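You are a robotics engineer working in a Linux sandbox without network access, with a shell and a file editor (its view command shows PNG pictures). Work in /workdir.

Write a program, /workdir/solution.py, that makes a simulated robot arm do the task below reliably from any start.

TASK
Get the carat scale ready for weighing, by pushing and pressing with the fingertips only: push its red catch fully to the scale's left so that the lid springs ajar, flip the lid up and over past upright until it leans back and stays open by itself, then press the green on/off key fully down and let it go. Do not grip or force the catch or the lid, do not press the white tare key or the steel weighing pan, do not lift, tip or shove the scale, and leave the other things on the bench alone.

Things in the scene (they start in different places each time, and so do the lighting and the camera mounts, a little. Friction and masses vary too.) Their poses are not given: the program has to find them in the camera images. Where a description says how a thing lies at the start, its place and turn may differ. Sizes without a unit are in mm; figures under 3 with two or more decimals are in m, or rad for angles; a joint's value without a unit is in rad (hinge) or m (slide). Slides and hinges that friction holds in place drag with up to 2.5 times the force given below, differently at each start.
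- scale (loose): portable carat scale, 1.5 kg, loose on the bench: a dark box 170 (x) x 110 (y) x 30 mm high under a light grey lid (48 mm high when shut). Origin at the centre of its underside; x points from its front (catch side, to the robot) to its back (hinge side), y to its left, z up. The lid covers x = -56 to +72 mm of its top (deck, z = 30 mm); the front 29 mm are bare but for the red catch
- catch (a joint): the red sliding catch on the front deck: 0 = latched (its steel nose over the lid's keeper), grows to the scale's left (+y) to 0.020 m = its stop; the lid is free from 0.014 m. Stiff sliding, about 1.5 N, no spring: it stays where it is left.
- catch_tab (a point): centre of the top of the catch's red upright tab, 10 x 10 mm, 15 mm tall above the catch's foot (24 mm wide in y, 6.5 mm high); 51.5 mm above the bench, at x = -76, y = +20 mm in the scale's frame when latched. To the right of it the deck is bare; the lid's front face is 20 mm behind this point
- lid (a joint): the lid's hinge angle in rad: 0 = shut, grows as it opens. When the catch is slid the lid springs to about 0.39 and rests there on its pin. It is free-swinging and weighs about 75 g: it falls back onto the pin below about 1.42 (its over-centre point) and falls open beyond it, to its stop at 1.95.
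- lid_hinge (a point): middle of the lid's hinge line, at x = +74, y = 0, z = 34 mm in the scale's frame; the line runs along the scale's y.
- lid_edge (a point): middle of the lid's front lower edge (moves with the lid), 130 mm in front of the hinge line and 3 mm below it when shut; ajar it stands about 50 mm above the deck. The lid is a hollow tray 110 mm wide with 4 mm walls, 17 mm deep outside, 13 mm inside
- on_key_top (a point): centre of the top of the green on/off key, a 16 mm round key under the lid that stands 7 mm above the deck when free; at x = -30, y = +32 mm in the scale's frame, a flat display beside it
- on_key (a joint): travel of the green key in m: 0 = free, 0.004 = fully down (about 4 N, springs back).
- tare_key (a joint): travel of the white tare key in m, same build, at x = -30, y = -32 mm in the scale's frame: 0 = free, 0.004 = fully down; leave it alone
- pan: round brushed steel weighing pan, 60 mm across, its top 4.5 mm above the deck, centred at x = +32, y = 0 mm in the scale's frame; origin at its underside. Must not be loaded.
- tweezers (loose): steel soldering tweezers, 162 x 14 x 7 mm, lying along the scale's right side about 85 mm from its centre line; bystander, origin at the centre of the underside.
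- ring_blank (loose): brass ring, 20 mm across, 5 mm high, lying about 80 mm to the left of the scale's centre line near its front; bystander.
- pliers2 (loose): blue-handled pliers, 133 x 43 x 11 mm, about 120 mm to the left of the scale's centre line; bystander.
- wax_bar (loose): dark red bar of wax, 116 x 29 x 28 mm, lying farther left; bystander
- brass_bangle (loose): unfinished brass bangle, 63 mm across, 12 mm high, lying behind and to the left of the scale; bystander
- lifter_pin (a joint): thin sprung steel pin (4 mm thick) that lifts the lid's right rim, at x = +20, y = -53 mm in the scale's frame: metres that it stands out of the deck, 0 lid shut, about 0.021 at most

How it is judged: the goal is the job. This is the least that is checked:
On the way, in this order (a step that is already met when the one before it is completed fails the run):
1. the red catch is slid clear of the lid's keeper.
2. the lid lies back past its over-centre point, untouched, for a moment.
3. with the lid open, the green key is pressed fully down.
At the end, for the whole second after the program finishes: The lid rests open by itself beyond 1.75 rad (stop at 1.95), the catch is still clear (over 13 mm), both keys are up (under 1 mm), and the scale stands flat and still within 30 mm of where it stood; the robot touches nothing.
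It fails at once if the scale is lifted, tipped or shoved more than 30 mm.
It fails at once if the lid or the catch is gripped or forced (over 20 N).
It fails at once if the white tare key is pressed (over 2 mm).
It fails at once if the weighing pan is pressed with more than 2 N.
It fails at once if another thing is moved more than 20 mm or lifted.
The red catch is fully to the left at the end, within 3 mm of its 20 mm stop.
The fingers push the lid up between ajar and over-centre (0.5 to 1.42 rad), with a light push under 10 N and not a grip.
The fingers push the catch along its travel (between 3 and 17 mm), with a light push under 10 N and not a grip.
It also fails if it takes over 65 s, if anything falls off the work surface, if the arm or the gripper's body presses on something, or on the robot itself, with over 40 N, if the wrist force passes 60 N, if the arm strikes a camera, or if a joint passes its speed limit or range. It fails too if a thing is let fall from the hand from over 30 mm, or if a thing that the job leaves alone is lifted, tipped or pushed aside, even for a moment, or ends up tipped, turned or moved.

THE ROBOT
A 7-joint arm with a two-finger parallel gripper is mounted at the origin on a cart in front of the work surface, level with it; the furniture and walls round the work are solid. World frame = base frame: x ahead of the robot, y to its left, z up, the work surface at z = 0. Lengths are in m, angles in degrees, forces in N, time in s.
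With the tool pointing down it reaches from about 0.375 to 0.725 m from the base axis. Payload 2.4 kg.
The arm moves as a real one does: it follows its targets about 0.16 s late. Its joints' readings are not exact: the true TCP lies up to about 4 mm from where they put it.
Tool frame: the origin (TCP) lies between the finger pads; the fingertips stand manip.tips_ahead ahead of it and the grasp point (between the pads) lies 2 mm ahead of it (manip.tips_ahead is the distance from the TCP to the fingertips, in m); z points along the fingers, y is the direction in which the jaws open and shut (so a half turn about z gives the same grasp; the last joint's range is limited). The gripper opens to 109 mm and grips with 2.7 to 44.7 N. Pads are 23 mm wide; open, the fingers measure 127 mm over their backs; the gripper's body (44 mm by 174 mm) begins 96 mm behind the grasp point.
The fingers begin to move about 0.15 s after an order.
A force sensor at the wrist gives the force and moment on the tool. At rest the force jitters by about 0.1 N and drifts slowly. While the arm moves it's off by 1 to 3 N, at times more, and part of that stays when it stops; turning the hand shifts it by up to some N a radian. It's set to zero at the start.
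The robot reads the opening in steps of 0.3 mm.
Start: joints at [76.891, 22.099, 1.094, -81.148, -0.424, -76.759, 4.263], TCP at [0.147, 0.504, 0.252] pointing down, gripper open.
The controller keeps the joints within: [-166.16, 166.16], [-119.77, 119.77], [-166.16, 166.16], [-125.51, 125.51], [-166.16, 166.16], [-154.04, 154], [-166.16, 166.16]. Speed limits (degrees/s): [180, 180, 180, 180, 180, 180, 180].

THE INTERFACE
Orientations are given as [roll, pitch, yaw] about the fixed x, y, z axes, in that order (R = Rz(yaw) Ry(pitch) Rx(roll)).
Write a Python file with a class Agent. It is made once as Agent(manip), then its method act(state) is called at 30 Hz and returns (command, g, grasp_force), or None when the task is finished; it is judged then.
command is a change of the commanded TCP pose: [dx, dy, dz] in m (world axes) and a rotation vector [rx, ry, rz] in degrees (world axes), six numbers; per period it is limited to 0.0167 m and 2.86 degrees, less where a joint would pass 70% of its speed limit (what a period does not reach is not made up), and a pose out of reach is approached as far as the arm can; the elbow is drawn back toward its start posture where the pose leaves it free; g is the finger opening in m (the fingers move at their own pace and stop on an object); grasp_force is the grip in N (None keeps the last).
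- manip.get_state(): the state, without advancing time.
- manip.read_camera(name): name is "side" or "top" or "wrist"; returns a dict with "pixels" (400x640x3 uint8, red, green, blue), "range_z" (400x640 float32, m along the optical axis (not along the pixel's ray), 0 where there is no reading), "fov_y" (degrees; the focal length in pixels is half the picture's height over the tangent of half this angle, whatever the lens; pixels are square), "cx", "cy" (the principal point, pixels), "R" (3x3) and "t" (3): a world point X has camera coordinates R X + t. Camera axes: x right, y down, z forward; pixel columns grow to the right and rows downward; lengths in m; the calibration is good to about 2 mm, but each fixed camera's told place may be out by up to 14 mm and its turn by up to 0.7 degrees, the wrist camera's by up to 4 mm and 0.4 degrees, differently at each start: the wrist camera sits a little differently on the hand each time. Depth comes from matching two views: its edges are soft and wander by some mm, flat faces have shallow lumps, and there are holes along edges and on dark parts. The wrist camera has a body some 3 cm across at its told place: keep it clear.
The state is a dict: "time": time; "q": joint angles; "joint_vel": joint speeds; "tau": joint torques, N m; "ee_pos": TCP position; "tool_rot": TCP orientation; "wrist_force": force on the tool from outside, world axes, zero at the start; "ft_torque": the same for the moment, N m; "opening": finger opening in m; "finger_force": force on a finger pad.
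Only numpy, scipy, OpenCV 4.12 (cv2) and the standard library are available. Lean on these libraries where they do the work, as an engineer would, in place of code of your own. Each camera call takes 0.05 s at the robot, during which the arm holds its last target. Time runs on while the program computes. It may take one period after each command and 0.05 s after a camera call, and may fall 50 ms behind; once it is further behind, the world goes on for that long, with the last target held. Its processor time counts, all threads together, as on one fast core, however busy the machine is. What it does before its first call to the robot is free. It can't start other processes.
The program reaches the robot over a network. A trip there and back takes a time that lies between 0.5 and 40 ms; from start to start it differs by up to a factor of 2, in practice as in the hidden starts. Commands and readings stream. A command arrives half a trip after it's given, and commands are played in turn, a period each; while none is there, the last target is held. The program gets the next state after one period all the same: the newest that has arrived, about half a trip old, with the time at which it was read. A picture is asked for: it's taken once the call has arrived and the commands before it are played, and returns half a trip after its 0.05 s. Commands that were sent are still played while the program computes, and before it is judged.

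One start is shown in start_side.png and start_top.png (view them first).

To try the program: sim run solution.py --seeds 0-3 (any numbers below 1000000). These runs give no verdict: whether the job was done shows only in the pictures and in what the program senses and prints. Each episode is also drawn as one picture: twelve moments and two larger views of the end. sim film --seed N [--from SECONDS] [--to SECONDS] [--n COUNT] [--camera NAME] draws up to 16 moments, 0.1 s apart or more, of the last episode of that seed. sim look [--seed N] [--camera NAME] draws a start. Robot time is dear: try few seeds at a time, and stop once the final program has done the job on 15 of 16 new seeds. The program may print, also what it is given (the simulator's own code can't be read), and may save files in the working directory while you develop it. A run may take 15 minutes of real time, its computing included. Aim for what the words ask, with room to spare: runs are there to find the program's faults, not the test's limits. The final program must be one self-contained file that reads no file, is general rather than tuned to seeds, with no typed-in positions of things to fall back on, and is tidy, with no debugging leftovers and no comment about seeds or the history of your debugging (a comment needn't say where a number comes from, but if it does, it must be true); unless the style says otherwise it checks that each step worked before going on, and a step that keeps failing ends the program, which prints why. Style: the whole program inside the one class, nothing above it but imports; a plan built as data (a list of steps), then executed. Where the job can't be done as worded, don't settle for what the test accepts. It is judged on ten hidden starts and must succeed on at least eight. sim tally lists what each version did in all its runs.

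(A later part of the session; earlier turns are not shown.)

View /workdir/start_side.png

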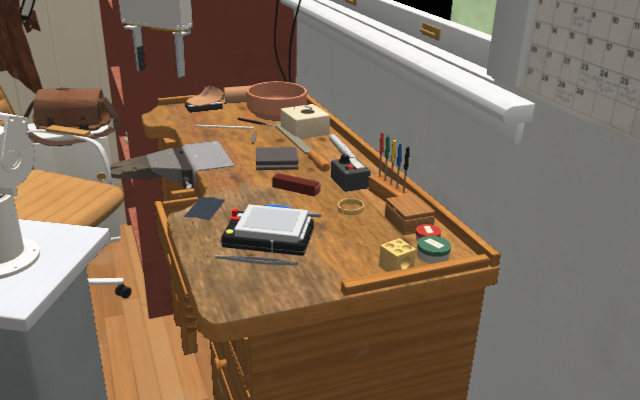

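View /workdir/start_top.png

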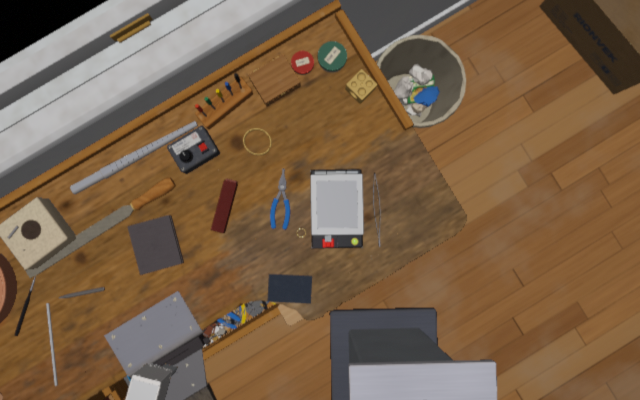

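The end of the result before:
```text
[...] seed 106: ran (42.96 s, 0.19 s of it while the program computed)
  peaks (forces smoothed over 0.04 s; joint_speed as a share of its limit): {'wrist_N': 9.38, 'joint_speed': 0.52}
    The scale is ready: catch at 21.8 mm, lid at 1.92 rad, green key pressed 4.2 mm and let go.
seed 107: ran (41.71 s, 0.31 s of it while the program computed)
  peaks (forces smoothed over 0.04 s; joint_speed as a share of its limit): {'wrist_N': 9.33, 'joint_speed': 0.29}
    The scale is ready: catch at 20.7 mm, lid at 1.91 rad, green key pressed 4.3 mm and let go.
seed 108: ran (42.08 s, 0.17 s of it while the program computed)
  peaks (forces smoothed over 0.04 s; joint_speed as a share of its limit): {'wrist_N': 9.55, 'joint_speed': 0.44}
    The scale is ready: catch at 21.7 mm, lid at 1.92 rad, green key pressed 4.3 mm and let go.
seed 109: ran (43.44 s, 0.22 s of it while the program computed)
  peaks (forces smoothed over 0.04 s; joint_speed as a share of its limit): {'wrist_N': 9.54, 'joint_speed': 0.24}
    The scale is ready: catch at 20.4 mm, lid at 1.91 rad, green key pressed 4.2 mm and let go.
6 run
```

```bash
cd /workdir; sim run solution.py --seeds 110-115 | grep -v -e printed: -e drawn; sim tally; python - <<'E'
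import cv2,glob,numpy as np
ims=[]
for s in range(100,116):
    a=cv2.imread(sorted(glob.glob(f'pics/film_*_{s}.png'))[-1])
    ims.append(np.hstack([a[715:1005,80:420],np.vstack([a[65:210,80:230],a[515:660,980:1130]])]))
cv2.imwrite('m.png',np.vstack([np.hstack(ims[i:i+4]) for i in range(0,16,4)]))
E
```

View /workdir/m.png

```text
seed 110: ran (42.63 s, 0.36 s of it while the program computed)
  peaks (forces smoothed over 0.04 s; joint_speed as a share of its limit): {'wrist_N': 9.83, 'joint_speed': 0.47}
    The scale is ready: catch at 20.8 mm, lid at 1.91 rad, green key pressed 4.1 mm and let go.
seed 111: ran (42.4 s, 0.33 s of it while the program computed)
  peaks (forces smoothed over 0.04 s; joint_speed as a share of its limit): {'wrist_N': 9.41, 'joint_speed': 0.43}
    The scale is ready: catch at 20.0 mm, lid at 1.91 rad, green key pressed 4.2 mm and let go.
seed 112: ran (42.86 s, 0.36 s of it while the program computed)
  peaks (forces smoothed over 0.04 s; joint_speed as a share of its limit): {'wrist_N': 9.8, 'joint_speed': 0.6}
    The scale is ready: catch at 19.9 mm, lid at 1.91 rad, green key pressed 4.0 mm and let go.
seed 113: ran (42.79 s)
  peaks (forces smoothed over 0.04 s; joint_speed as a share of its limit): {'wrist_N': 9.47, 'joint_speed': 0.29}
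    The scale is ready: catch at 19.9 mm, lid at 1.91 rad, green key pressed 4.2 mm and let go.
seed 114: ran (42.43 s, 0.07 s of it while the program computed)
  peaks (forces smoothed over 0.04 s; joint_speed as a share of its limit): {'wrist_N': 9.03, 'joint_speed': 0.36}
    The scale is ready: catch at 20.7 mm, lid at 1.92 rad, green key pressed 4.3 mm and let go.
seed 115: ran (42.07 s, 0.19 s of it while the program computed)
  peaks (forces smoothed over 0.04 s; joint_speed as a share of its limit): {'wrist_N': 11.04, 'joint_speed': 0.27}
    The scale is ready: catch at 20.8 mm, lid at 1.91 rad, green key pressed 4.2 mm and let go.
6 run
version 1, probe0.py: 1 runs, on seeds 1; peak wrist force 0 N, highest fall 0 mm, largest shift of a thing to be left alone 0 mm
version 2, probe1.py: 1 runs, on seeds 1; peak wrist force 1 N, highest fall 0 mm, largest shift of a thing to be left alone 0 mm
version 3, dev.py: 1 runs, on seeds 1; peak wrist force 5 N, highest fall 0 mm, largest shift of a thing to be left alone 1 mm
version 4, dev.py: 2 runs, on seeds 2-3; peak wrist force 10 N, highest fall 0 mm, largest shift of a thing to be left alone 0 mm
version 5, probe2.py: 16 runs, on seeds 3-18; peak wrist force 0 N, highest fall 0 mm, largest shift of a thing to be left alone 0 mm
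version 6, dev.py: 4 runs, on seeds 3,11,13-14; peak wrist force 10 N, highest fall 0 mm, largest shift of a thing to be left alone 5 mm
version 7, dev.py: 4 runs, on seeds 3,9-10,14; peak wrist force 11 N, highest fall 0 mm, largest shift of a thing to be left alone 0 mm
version 8, solution.py as it stands: 16 runs, on seeds 100-115; peak wrist force 11 N, highest fall 0 mm, largest shift of a thing to be left alone 0 mm
```

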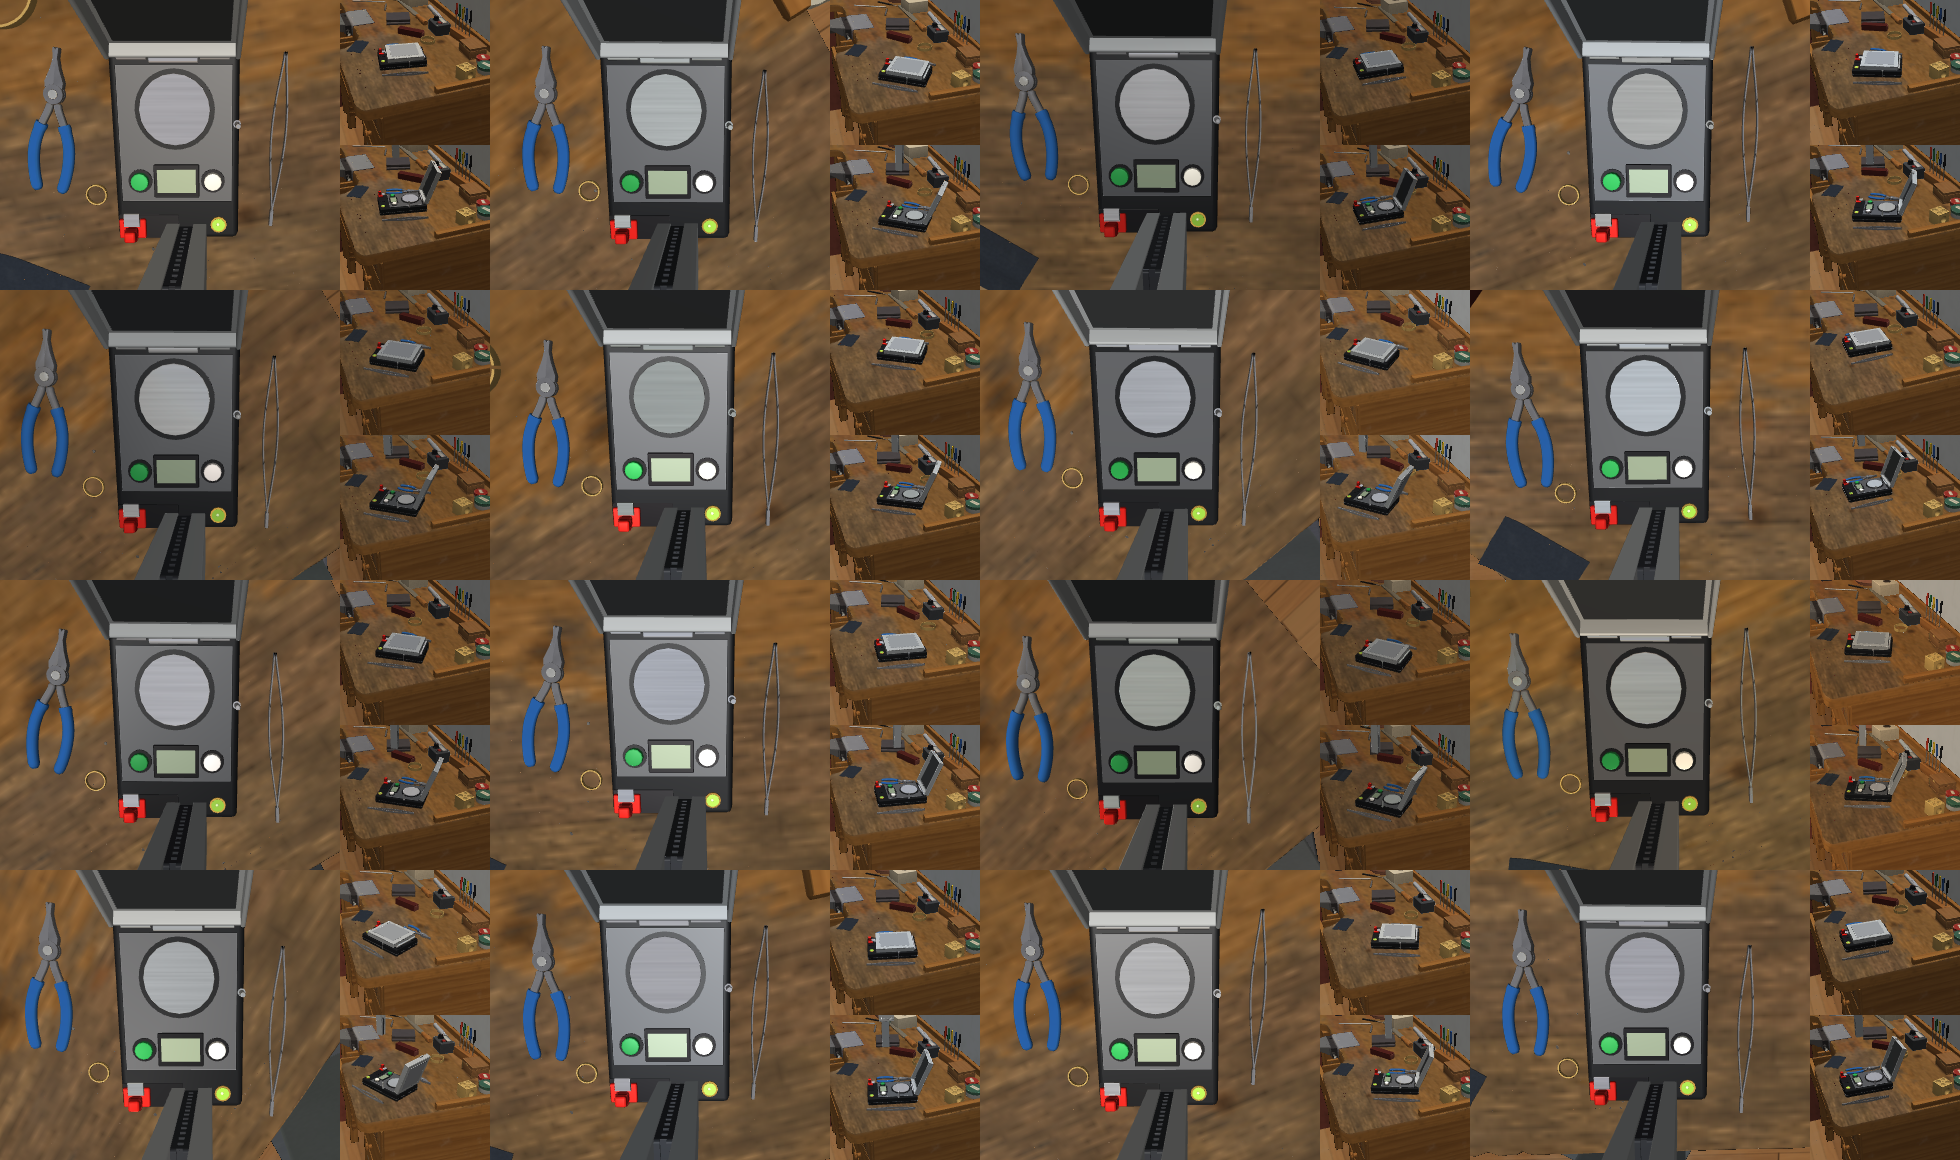

